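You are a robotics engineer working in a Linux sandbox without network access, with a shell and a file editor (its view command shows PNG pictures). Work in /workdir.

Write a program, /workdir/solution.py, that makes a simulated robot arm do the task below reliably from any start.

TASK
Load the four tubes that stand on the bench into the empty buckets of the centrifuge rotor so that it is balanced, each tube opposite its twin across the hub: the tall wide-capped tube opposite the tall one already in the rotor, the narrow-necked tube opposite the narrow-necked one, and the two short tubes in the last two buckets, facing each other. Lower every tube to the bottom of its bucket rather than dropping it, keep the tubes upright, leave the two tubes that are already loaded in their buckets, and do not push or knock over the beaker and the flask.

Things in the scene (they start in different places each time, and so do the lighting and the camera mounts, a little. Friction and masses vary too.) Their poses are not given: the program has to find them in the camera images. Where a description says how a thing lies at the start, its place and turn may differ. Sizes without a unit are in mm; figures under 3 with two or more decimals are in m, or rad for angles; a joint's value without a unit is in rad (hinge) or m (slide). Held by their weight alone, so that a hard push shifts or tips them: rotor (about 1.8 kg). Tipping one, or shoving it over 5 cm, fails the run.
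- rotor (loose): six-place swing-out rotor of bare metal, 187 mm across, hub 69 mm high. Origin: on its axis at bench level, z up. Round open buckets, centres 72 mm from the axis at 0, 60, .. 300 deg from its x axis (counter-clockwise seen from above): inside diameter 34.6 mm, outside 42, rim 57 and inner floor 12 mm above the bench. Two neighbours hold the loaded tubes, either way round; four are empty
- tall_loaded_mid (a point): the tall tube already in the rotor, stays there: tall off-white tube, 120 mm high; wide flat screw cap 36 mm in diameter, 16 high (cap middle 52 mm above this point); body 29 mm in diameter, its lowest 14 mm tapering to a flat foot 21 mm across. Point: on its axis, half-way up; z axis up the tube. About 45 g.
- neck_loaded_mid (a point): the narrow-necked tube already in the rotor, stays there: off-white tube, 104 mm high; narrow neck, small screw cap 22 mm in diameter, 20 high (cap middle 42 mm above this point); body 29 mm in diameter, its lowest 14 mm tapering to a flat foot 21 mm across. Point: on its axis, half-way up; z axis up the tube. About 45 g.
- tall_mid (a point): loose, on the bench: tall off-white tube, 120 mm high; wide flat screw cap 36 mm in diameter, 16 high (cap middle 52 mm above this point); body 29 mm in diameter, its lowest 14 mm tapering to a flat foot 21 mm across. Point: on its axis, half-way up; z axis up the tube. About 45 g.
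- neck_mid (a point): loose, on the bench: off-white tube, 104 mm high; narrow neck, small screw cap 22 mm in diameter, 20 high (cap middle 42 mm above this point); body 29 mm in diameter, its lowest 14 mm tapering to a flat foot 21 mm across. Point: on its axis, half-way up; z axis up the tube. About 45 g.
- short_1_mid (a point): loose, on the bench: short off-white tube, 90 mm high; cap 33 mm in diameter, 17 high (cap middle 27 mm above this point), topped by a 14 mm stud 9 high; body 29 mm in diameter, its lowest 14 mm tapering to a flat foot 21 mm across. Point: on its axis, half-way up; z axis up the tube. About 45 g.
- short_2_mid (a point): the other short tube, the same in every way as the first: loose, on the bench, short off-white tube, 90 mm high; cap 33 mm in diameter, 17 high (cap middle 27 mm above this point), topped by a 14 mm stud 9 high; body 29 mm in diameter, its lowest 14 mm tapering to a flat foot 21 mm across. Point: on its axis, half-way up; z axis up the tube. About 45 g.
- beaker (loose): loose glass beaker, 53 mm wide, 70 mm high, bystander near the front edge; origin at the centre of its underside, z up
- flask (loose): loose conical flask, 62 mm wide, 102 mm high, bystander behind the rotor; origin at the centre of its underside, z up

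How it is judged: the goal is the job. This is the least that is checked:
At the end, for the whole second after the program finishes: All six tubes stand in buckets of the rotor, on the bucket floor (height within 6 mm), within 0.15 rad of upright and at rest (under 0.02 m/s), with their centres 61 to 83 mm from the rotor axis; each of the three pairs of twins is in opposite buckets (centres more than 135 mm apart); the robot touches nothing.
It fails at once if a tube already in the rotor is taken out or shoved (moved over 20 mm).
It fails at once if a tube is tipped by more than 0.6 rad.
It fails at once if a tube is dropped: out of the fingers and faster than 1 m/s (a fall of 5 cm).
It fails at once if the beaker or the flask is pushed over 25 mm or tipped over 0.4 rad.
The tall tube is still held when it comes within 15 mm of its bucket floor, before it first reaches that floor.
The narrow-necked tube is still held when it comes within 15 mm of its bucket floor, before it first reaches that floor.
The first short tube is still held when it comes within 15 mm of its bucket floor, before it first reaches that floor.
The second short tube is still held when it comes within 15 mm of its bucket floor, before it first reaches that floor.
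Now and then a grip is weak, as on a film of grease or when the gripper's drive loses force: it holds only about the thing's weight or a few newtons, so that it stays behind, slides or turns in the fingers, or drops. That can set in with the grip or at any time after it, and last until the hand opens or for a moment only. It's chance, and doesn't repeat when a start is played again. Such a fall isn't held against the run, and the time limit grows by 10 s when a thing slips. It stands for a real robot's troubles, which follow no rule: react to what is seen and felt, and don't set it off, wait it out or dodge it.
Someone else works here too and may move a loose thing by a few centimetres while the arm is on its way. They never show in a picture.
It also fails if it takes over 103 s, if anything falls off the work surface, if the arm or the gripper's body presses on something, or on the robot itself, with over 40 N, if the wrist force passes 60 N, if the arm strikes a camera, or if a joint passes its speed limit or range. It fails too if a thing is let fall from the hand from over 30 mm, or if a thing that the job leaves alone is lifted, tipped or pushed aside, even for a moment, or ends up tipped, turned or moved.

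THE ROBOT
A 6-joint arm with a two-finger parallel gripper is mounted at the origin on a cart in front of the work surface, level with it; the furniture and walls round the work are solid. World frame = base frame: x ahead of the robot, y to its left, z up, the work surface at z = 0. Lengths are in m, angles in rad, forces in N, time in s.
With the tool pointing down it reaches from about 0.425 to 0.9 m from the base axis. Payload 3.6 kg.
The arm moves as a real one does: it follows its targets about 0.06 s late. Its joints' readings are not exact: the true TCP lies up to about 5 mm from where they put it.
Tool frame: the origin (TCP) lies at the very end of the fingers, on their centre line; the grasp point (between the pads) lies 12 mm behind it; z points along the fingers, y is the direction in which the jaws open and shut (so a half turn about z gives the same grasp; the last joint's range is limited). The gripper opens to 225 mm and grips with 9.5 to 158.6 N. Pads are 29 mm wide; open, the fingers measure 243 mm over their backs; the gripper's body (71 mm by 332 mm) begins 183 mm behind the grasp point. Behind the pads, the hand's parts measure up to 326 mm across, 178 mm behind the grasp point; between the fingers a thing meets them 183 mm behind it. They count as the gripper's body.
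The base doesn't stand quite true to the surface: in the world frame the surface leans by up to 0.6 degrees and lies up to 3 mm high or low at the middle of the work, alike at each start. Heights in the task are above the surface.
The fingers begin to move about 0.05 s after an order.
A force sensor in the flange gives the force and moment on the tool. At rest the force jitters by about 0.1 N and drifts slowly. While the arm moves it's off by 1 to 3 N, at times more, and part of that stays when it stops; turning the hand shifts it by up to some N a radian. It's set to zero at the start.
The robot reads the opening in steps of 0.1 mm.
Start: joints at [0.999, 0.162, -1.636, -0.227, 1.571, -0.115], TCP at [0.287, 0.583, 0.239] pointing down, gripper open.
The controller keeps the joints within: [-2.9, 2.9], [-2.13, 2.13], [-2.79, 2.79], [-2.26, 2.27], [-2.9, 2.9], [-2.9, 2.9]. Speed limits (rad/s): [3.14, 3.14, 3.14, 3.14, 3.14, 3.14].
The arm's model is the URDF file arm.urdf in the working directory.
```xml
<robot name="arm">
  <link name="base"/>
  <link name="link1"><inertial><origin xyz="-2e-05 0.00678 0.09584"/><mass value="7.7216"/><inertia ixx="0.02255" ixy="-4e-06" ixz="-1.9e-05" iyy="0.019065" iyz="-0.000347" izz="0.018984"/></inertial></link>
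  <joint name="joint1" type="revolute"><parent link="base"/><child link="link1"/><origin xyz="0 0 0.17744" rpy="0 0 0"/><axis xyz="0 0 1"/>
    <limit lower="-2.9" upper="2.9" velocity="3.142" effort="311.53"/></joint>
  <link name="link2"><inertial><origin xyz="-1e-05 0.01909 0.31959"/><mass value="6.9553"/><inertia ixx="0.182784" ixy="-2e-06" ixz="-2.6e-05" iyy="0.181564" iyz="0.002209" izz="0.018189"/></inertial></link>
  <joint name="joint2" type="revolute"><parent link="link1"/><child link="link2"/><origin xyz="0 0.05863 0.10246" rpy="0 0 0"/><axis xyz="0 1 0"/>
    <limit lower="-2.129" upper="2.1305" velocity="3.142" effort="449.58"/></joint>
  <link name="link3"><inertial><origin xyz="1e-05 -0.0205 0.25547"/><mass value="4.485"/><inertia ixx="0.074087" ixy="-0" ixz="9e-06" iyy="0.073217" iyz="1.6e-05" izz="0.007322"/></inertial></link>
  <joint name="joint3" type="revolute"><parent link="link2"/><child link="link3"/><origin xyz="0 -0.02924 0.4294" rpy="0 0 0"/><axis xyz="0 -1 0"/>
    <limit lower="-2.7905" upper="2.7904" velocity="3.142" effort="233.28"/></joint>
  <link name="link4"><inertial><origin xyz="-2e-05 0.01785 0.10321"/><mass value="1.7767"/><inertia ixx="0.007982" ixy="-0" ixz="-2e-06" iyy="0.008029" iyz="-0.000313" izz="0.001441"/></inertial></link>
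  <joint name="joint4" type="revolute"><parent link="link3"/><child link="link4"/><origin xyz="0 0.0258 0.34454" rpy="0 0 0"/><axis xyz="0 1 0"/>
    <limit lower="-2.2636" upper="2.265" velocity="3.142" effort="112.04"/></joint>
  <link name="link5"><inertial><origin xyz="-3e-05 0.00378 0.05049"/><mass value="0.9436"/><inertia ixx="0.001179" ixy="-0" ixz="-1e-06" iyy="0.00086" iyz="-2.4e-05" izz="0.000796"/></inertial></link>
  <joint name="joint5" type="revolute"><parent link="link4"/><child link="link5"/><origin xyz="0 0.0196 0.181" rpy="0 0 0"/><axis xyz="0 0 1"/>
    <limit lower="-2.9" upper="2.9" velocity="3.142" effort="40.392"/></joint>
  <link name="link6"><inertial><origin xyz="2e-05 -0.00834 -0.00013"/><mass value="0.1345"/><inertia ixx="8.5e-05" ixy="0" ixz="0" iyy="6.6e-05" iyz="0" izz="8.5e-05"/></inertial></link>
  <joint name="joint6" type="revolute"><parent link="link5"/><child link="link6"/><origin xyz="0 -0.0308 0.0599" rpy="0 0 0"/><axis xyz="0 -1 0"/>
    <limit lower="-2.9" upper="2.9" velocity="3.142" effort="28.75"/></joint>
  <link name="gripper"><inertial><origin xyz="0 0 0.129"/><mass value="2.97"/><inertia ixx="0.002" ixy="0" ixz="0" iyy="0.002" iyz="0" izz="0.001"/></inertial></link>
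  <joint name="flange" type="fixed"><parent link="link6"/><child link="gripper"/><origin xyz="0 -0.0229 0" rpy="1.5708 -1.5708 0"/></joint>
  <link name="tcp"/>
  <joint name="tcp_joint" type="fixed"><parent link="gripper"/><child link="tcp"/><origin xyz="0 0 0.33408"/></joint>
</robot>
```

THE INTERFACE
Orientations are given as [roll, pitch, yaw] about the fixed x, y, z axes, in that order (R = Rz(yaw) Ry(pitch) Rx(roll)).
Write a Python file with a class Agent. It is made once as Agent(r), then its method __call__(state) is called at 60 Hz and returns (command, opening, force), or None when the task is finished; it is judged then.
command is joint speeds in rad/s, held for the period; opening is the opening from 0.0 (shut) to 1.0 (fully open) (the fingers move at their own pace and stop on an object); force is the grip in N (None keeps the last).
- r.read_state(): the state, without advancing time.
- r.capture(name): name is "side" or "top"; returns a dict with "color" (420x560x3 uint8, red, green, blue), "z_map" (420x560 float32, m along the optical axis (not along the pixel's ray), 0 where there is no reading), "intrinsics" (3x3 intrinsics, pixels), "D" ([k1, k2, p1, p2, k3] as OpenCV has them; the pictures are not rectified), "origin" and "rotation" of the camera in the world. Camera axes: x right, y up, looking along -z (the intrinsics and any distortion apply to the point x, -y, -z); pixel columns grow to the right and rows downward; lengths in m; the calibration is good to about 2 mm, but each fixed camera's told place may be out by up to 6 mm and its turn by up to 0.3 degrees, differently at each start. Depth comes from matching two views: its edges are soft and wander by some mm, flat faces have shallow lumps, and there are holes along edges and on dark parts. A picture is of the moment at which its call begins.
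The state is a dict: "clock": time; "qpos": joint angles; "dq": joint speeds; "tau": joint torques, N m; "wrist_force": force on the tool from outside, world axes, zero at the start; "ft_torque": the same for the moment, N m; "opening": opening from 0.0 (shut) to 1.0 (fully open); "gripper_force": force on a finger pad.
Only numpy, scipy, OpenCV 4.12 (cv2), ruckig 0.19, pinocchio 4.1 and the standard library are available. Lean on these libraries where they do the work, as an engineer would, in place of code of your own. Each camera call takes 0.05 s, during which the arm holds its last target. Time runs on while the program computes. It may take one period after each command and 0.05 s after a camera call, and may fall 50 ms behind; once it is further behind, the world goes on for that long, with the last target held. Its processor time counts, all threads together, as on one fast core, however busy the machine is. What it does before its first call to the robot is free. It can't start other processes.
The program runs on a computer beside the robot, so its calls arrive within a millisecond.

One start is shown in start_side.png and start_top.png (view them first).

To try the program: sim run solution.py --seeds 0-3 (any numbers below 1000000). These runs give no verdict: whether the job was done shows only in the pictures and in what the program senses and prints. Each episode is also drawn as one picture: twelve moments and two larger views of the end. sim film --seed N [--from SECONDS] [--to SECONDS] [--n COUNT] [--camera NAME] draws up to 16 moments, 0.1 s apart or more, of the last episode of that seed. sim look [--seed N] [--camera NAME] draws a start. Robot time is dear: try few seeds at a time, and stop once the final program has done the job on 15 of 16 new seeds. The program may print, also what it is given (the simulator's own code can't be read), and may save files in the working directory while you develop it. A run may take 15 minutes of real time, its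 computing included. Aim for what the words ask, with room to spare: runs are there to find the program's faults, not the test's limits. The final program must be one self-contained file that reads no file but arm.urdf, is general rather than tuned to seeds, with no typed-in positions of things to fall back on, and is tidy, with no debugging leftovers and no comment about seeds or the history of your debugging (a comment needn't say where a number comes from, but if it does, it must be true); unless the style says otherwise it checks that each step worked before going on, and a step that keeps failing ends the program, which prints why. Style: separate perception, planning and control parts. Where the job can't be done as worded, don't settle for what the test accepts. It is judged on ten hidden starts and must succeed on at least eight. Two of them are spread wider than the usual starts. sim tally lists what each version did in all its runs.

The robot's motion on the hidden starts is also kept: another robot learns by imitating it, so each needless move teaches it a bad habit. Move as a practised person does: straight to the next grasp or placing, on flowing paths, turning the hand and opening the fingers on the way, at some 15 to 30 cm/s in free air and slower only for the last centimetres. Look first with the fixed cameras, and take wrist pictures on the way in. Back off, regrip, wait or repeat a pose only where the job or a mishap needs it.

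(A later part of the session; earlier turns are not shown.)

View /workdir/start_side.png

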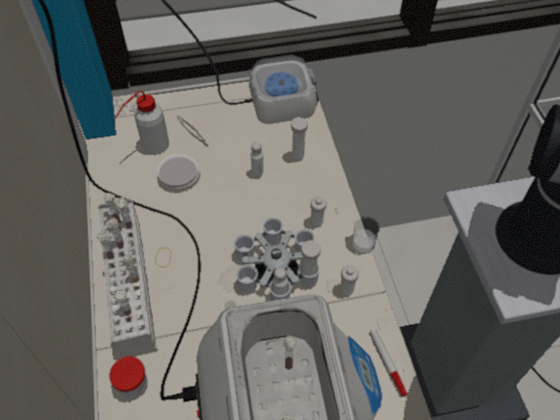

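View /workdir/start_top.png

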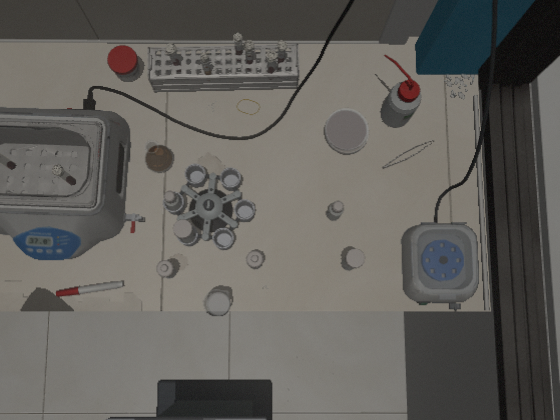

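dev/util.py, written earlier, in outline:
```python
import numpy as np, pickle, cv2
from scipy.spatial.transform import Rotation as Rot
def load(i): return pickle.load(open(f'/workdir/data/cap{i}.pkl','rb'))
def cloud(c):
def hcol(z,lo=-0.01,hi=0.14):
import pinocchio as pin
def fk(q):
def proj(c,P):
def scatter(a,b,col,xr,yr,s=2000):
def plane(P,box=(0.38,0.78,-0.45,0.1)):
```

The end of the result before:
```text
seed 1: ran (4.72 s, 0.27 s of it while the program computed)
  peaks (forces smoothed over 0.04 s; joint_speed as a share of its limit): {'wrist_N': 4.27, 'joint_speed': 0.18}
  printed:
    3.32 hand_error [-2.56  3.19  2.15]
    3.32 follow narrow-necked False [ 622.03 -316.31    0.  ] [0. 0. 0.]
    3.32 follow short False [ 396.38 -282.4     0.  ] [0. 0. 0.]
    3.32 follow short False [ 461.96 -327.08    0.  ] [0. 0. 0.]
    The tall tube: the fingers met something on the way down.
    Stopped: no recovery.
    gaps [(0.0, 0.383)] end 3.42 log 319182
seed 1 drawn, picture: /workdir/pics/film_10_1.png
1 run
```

```bash
cd /workdir && cat > dev/pl.py <<'E'
import sys
from util import *
log,shots=pickle.load(open(f'/workdir/data/run_{sys.argv[1]}.pkl','rb'))
a,b=(float(sys.argv[2]),float(sys.argv[3])) if len(sys.argv)>2 else (0,1e9)
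T=np.array([l[0]['clock'] for l in log]);pose=np.array([l[1] for l in log]);cmd=np.array([l[2] for l in log])
lag=cmd.copy()
for i in range(len(T)): lag[i]=cmd[max(i-5,0)]*0.6+cmd[max(i-4,0)]*0.4
m=(T>=a)&(T<=b);t=T[m];g=lambda k:np.array([l[0][k] for l in log])[m]
sp=np.r_[0,np.linalg.norm(np.diff(pose[:,:3],axis=0),axis=1)/np.diff(T)]
plot(t,[('z',pose[m,2]),('speed',sp[m]),('F',g('wrist_force')),('M',g('ft_torque')),('err',np.clip((pose-lag)[m,:3]*1000,-4,4)),('gap',np.clip(g('opening')*225,0,60)),('gf',g('gripper_force')),('cpu',np.clip([l[4]*1000 for l in log],0,100)[m])],'/workdir/pics/a.png',h=150)
E
cd dev; python3 pl.py 319182
```

View /workdir/pics/a.png

View /workdir/pics/film_10_1.png

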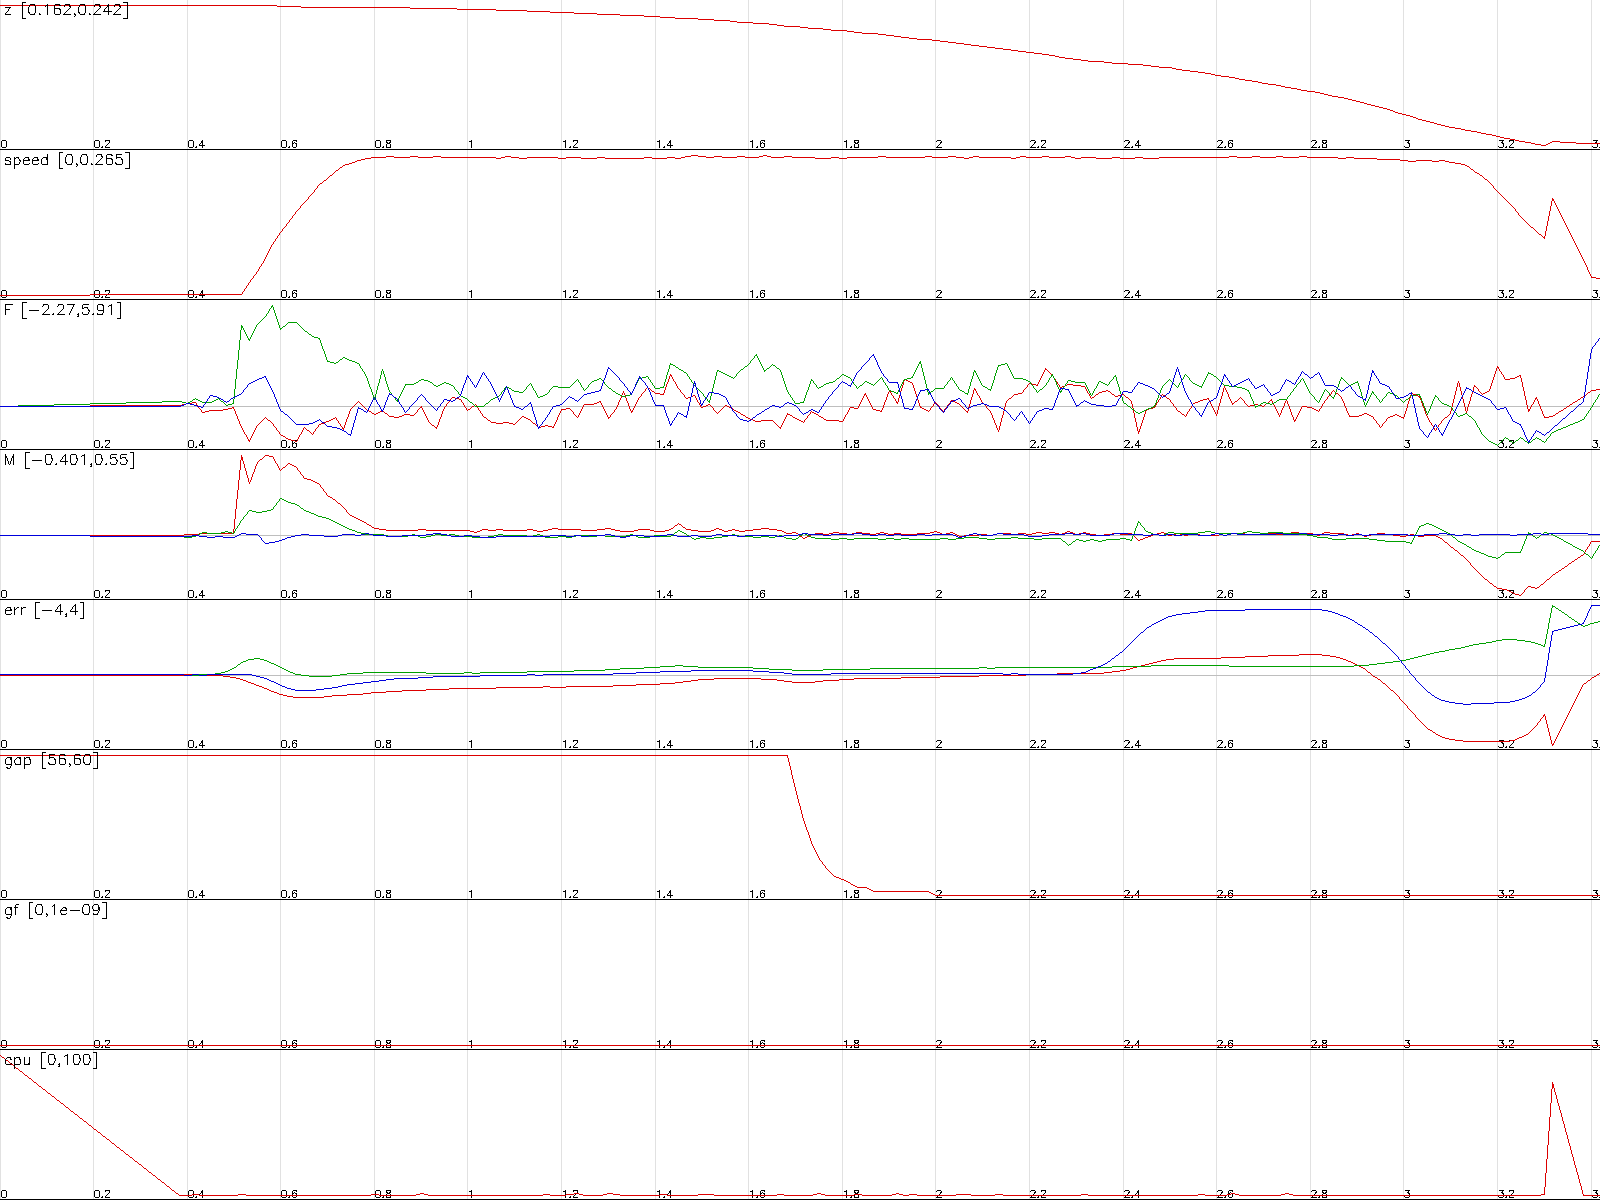

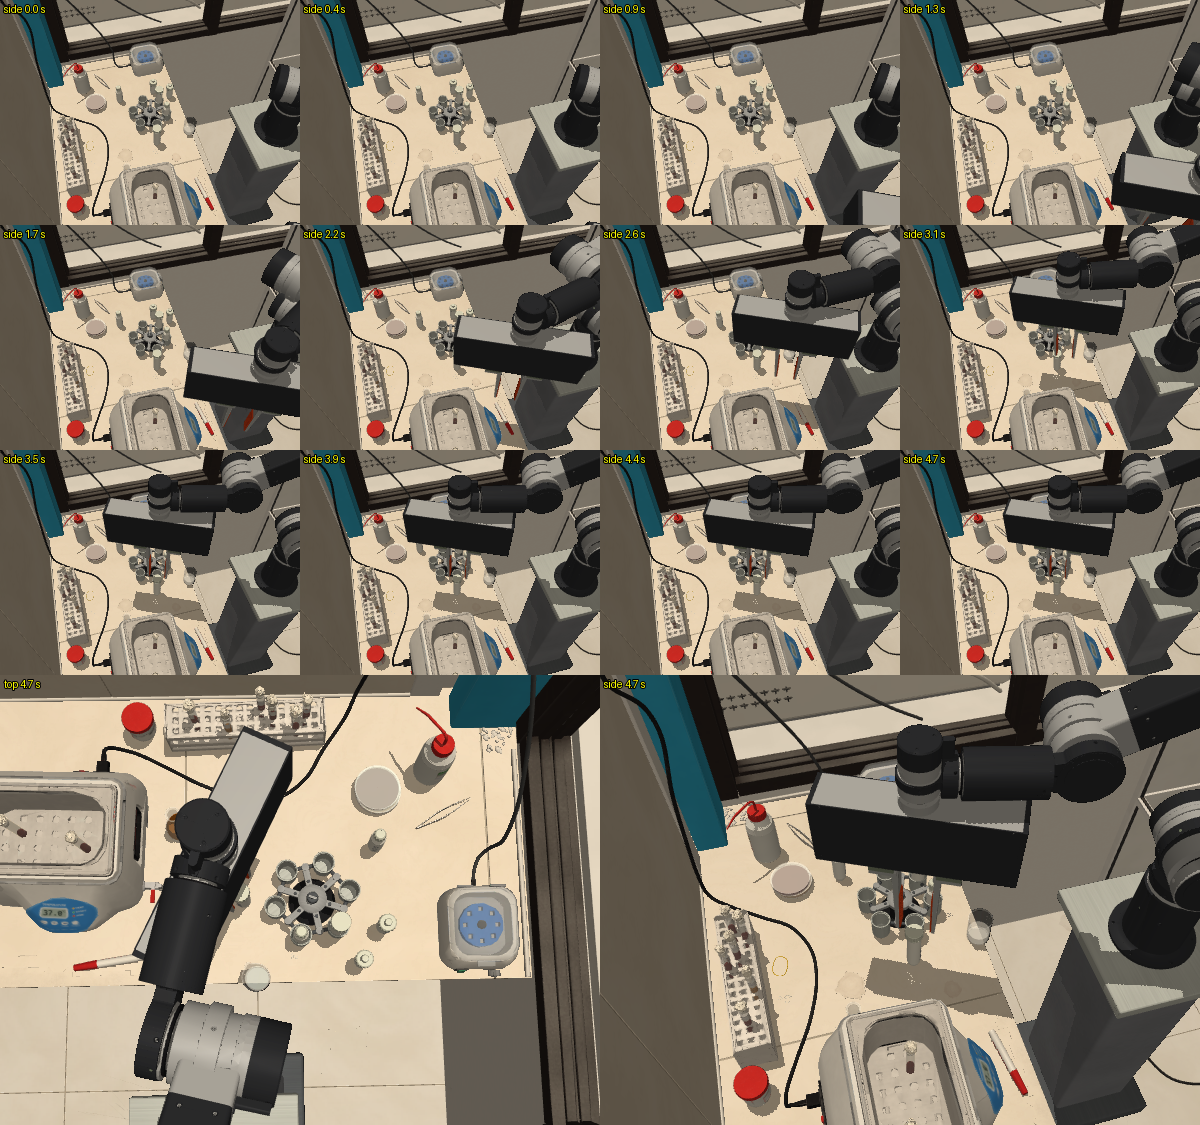

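```bash
cd /workdir && cat > dev/j.py <<'E'
import sys
from util import *
log,caps=pickle.load(open('/workdir/data/probe.pkl','rb'))
T=np.array([l[0]['clock'] for l in log]);q=np.array([l[0]['qpos'] for l in log]);dq=np.array([l[0]['dq'] for l in log]);c=np.array([l[1] for l in log])
c=np.vstack([c[:1],c[:-1]])
m=(T>2.7)&(T<8.9)
v=np.gradient(c,axis=0)*60
for j in range(6):
    mm=m&(np.abs(dq[:,j])>0.03)
    if mm.sum()<10: continue
    A=np.c_[dq[mm,j],np.sign(dq[mm,j]),np.ones(mm.sum()),np.gradient(dq[:,j])[mm]*60];k=np.linalg.lstsq(A,(c-q)[mm,j],rcond=None)[0];print(j,k,np.std(A@k-(c-q)[mm,j]))
e=(c-q-0.058*dq)*1000
plot(T[m],[(f'j{j} err mrad / v*10',np.c_[e[m,j],v[m,j]*10,dq[m,j]*10]) for j in range(6)],'/workdir/pics/a.png',h=200)
E
cd dev; python3 j.py
```

View /workdir/pics/a.png

```text
0 [0.0537 0.0015 0.0017 0.0017] 0.00023549845647179515
1 [ 0.0693 -0.     -0.      0.0034] 0.001374322927965455
2 [ 0.0642 -0.0005  0.0009  0.0028] 0.0010348400751851376
3 [0.0562 0.0031 0.0015 0.0022] 0.0006708305514755576
5 [ 0.0561 -0.0002  0.0002  0.0011] 0.00017282657616879364
```

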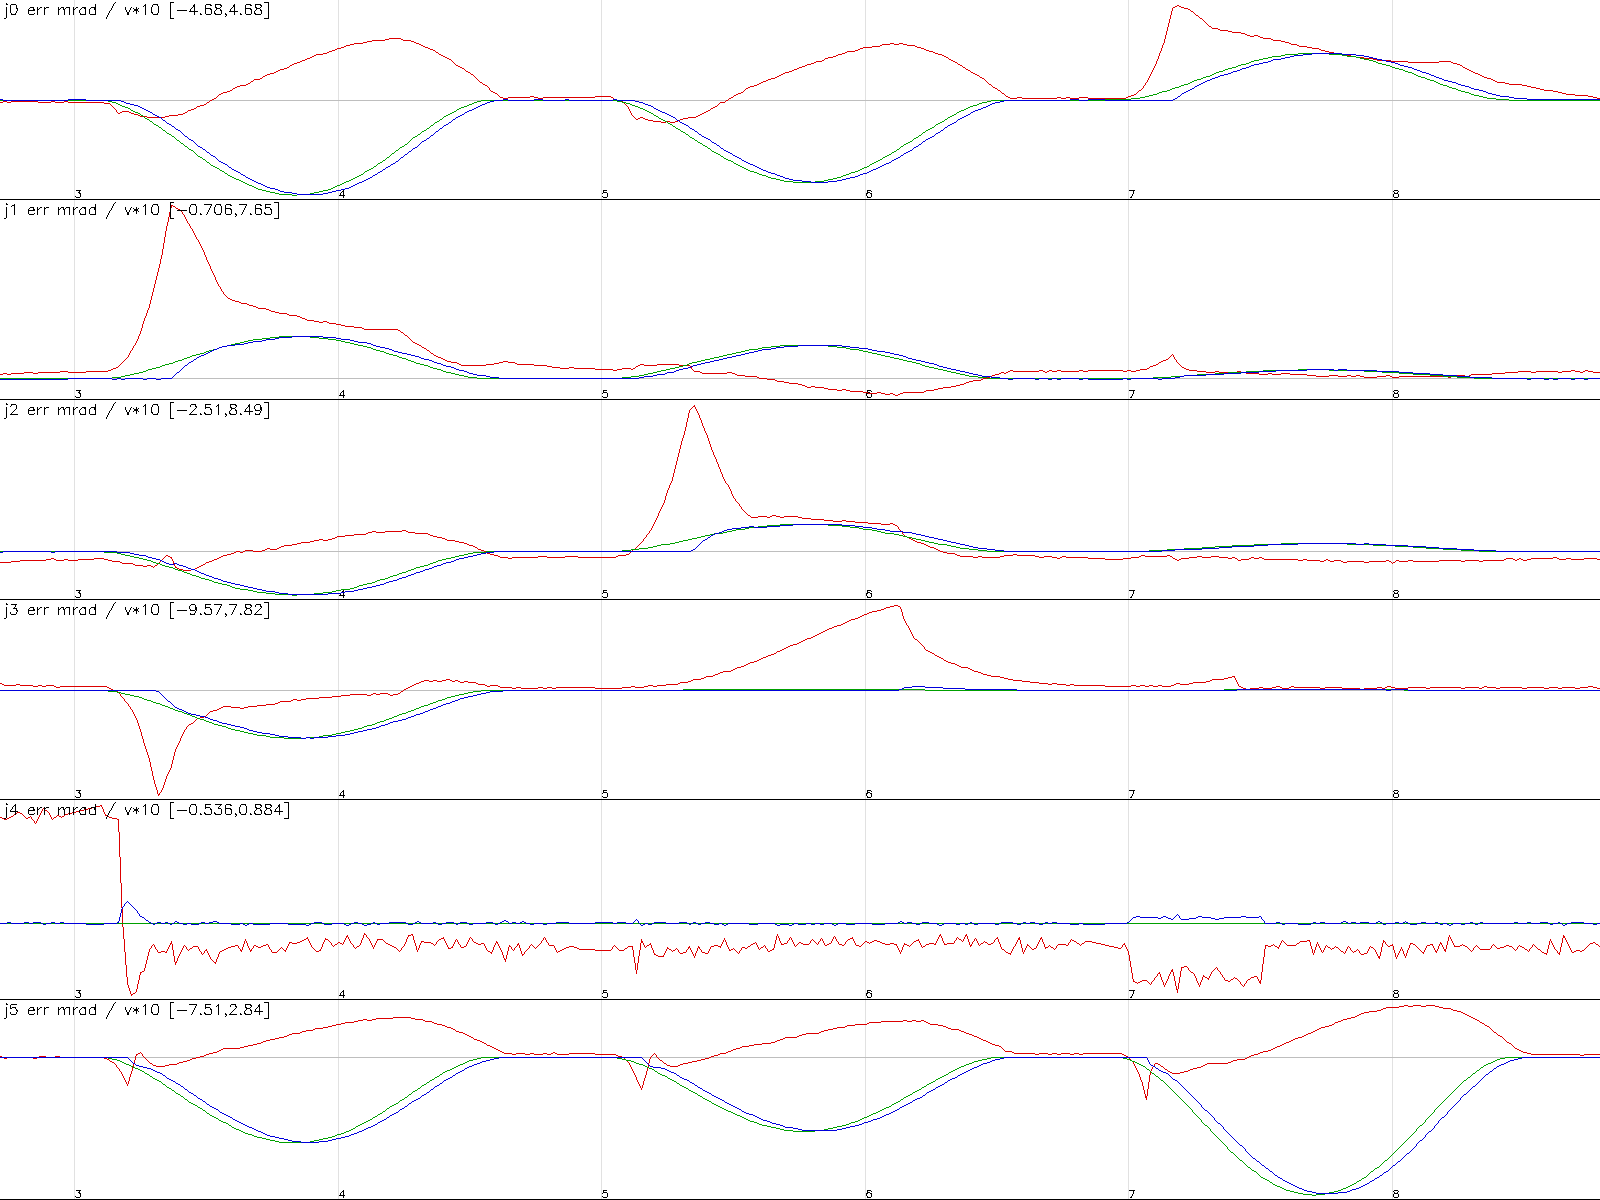

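```bash
cd /workdir && cat > dev/j.py <<'E'
import sys
from util import *
import util
log,caps=pickle.load(open('/workdir/data/probe.pkl','rb'))
T=np.array([l[0]['clock'] for l in log]);q=np.array([l[0]['qpos'] for l in log]);dq=np.array([l[0]['dq'] for l in log]);c=np.array([l[1] for l in log]);tau=np.array([l[0]['tau'] for l in log])
c=np.vstack([c[:1],c[:-1]])
m=(T>2.7)&(T<8.9)
dd=np.gradient(dq,axis=0)*60
r=tau-np.array([pin.rnea(util._m,util._d,a,b,cc).copy() for a,b,cc in zip(q,dq,dd)])
print(np.diag(pin.crba(util._m,util._d,q[300])))
S=[]
for j in range(4): S+=[(f'j{j} tau-rnea',r[m,j]),(f'j{j} c-q-.05dq-.0015dd',(c-q-0.052*dq-0.0015*dd)[m,j]*1000)]
plot(T[m],S,'/workdir/pics/a.png',h=150)
for j,a,b in ((1,3.1,3.75),(3,5.9,6.5),(0,7.0,7.5)):
    print(j)
    for i in np.where((T>a)&(T<b))[0]: print(round(T[i],3),'%.2f %.2f v%.3f dq%.3f tau%.2f'%((c[i,j]-c[np.argmax(T>a),j])*1e3,(c-q)[i,j]*1e3,(c[i,j]-c[i-1,j])*60,dq[i,j],r[i,j]))
E
cd dev; python3 j.py
```

View /workdir/pics/a.png

```text
[1.9226 3.4055 2.2941 0.3603 0.1022 0.0011]
1
3.117 0.00 0.35 v0.001 dq0.000 tau-26.91
3.133 0.04 0.39 v0.002 dq0.000 tau-26.78
3.15 0.11 0.46 v0.004 dq-0.000 tau-26.50
3.167 0.22 0.56 v0.007 dq-0.000 tau-25.99
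3.183 0.38 0.73 v0.010 dq-0.000 tau-25.06
3.2 0.61 0.95 v0.013 dq0.000 tau-23.40
3.217 0.90 1.25 v0.017 dq-0.000 tau-21.18
3.233 1.26 1.61 v0.022 dq-0.000 tau-18.71
3.25 1.70 2.06 v0.027 dq0.000 tau-15.36
3.267 2.23 2.58 v0.032 dq-0.000 tau-11.16
3.283 2.85 3.20 v0.037 dq0.000 tau-6.39
3.3 3.56 3.92 v0.043 dq0.000 tau-0.54
3.317 4.37 4.72 v0.048 dq-0.001 tau6.25
3.333 5.28 5.62 v0.054 dq0.001 tau14.31
3.35 6.29 6.63 v0.061 dq0.000 tau23.05
3.367 7.40 7.74 v0.067 dq0.002 tau28.96
3.383 8.62 8.77 v0.073 dq0.021 tau29.13
3.4 9.94 9.59 v0.080 dq0.037 tau28.63
3.417 11.37 10.26 v0.086 dq0.053 tau28.46
3.433 12.91 10.78 v0.092 dq0.068 tau28.55
3.45 14.55 11.18 v0.099 dq0.081 tau28.33
3.467 16.30 11.49 v0.105 dq0.093 tau28.31
3.483 18.15 11.71 v0.111 dq0.103 tau28.28
3.5 20.10 11.86 v0.117 dq0.113 tau28.26
3.517 22.15 11.94 v0.123 dq0.122 tau28.17
3.533 24.29 11.99 v0.129 dq0.130 tau28.02
3.55 26.53 12.00 v0.134 dq0.137 tau28.20
3.567 28.86 11.99 v0.140 dq0.142 tau27.75
3.583 31.27 12.01 v0.145 dq0.146 tau27.41
3.6 33.76 12.04 v0.150 dq0.148 tau27.57
3.617 36.34 12.14 v0.154 dq0.151 tau27.58
3.633 38.98 12.25 v0.159 dq0.154 tau27.72
3.65 41.69 12.39 v0.163 dq0.156 tau27.67
3.667 44.47 12.52 v0.167 dq0.160 tau27.75
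3.683 47.30 12.68 v0.170 dq0.163 tau27.84
3.7 50.19 12.77 v0.173 dq0.167 tau27.66
3.717 53.13 12.95 v0.176 dq0.170 tau27.68
3.733 56.10 13.05 v0.179 dq0.173 tau27.76
3
5.917 0.00 6.13 v0.010 dq0.001 tau3.66
5.933 0.16 6.30 v0.010 dq-0.001 tau3.97
5.95 0.32 6.47 v0.010 dq-0.001 tau4.18
5.967 0.48 6.63 v0.009 dq-0.000 tau4.50
5.983 0.63 6.78 v0.009 dq-0.001 tau4.73
6.0 0.78 6.91 v0.009 dq-0.000 tau4.95
6.017 0.92 7.07 v0.009 dq-0.002 tau5.23
6.033 1.06 7.21 v0.008 dq-0.000 tau5.39
6.05 1.20 7.33 v0.008 dq-0.000 tau5.78
6.067 1.33 7.46 v0.008 dq0.000 tau5.89
6.083 1.45 7.59 v0.007 dq0.000 tau5.98
6.1 1.57 7.72 v0.007 dq0.000 tau6.39
6.117 1.68 7.81 v0.007 dq-0.000 tau7.09
6.133 1.79 7.91 v0.006 dq0.006 tau7.67
6.15 1.89 7.74 v0.006 dq0.024 tau7.21
6.167 1.98 7.39 v0.006 dq0.030 tau6.93
6.183 2.07 6.92 v0.005 dq0.035 tau6.83
6.2 2.15 6.45 v0.005 dq0.035 tau6.73
6.217 2.23 5.96 v0.005 dq0.033 tau6.76
6.233 2.30 5.50 v0.004 dq0.031 tau6.67
6.25 2.37 5.08 v0.004 dq0.028 tau6.66
6.267 2.42 4.70 v0.003 dq0.026 tau6.67
6.283 2.48 4.35 v0.003 dq0.023 tau6.70
6.3 2.52 4.03 v0.003 dq0.021 tau6.54
6.317 2.56 3.73 v0.002 dq0.020 tau6.72
6.333 2.60 3.45 v0.002 dq0.017 tau6.69
6.35 2.63 3.20 v0.002 dq0.015 tau6.67
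6.367 2.66 2.97 v0.002 dq0.015 tau6.68
6.383 2.68 2.76 v0.001 dq0.012 tau6.75
6.4 2.69 2.56 v0.001 dq0.012 tau6.76
6.417 2.71 2.36 v0.001 dq0.012 tau6.63
6.433 2.72 2.19 v0.001 dq0.009 tau6.66
6.45 2.72 2.04 v0.000 dq0.009 tau6.64
6.467 2.73 1.89 v0.000 dq0.009 tau6.73
6.483 2.73 1.76 v0.000 dq0.008 tau6.68
0
7.017 0.00 0.24 v0.005 dq-0.000 tau-9.32
7.033 0.14 0.37 v0.008 dq-0.000 tau-8.61
7.05 0.34 0.57 v0.012 dq-0.000 tau-7.50
7.067 0.62 0.86 v0.017 dq0.000 tau-5.96
7.083 0.98 1.20 v0.022 dq-0.000 tau-3.91
7.1 1.43 1.67 v0.027 dq-0.000 tau-1.26
7.117 1.98 2.21 v0.033 dq-0.000 tau1.90
7.133 2.63 2.86 v0.039 dq-0.001 tau5.95
7.15 3.39 3.64 v0.046 dq-0.001 tau10.39
7.167 4.27 4.52 v0.053 dq0.000 tau14.97
7.183 5.27 5.41 v0.060 dq0.013 tau14.74
7.2 6.40 6.18 v0.067 dq0.028 tau14.30
7.217 7.65 6.86 v0.075 dq0.040 tau14.40
7.233 9.03 7.47 v0.083 dq0.053 tau14.45
7.25 10.54 8.01 v0.091 dq0.064 tau14.40
7.267 12.18 8.47 v0.098 dq0.076 tau14.44
7.283 13.95 8.90 v0.106 dq0.086 tau14.40
7.3 15.85 9.27 v0.114 dq0.097 tau14.42
7.317 17.89 9.62 v0.122 dq0.105 tau14.15
7.333 20.05 9.99 v0.130 dq0.112 tau13.90
7.35 22.34 10.35 v0.137 dq0.119 tau14.16
7.367 24.75 10.71 v0.145 dq0.126 tau14.17
7.383 27.29 11.09 v0.152 dq0.133 tau14.11
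7.4 29.94 11.47 v0.159 dq0.140 tau14.17
7.417 32.71 11.85 v0.166 dq0.147 tau14.13
7.433 35.59 12.20 v0.173 dq0.154 tau14.17
7.45 38.58 12.57 v0.179 dq0.162 tau14.27
7.467 41.67 12.90 v0.185 dq0.168 tau14.24
7.483 44.85 13.24 v0.191 dq0.174 tau14.16
```

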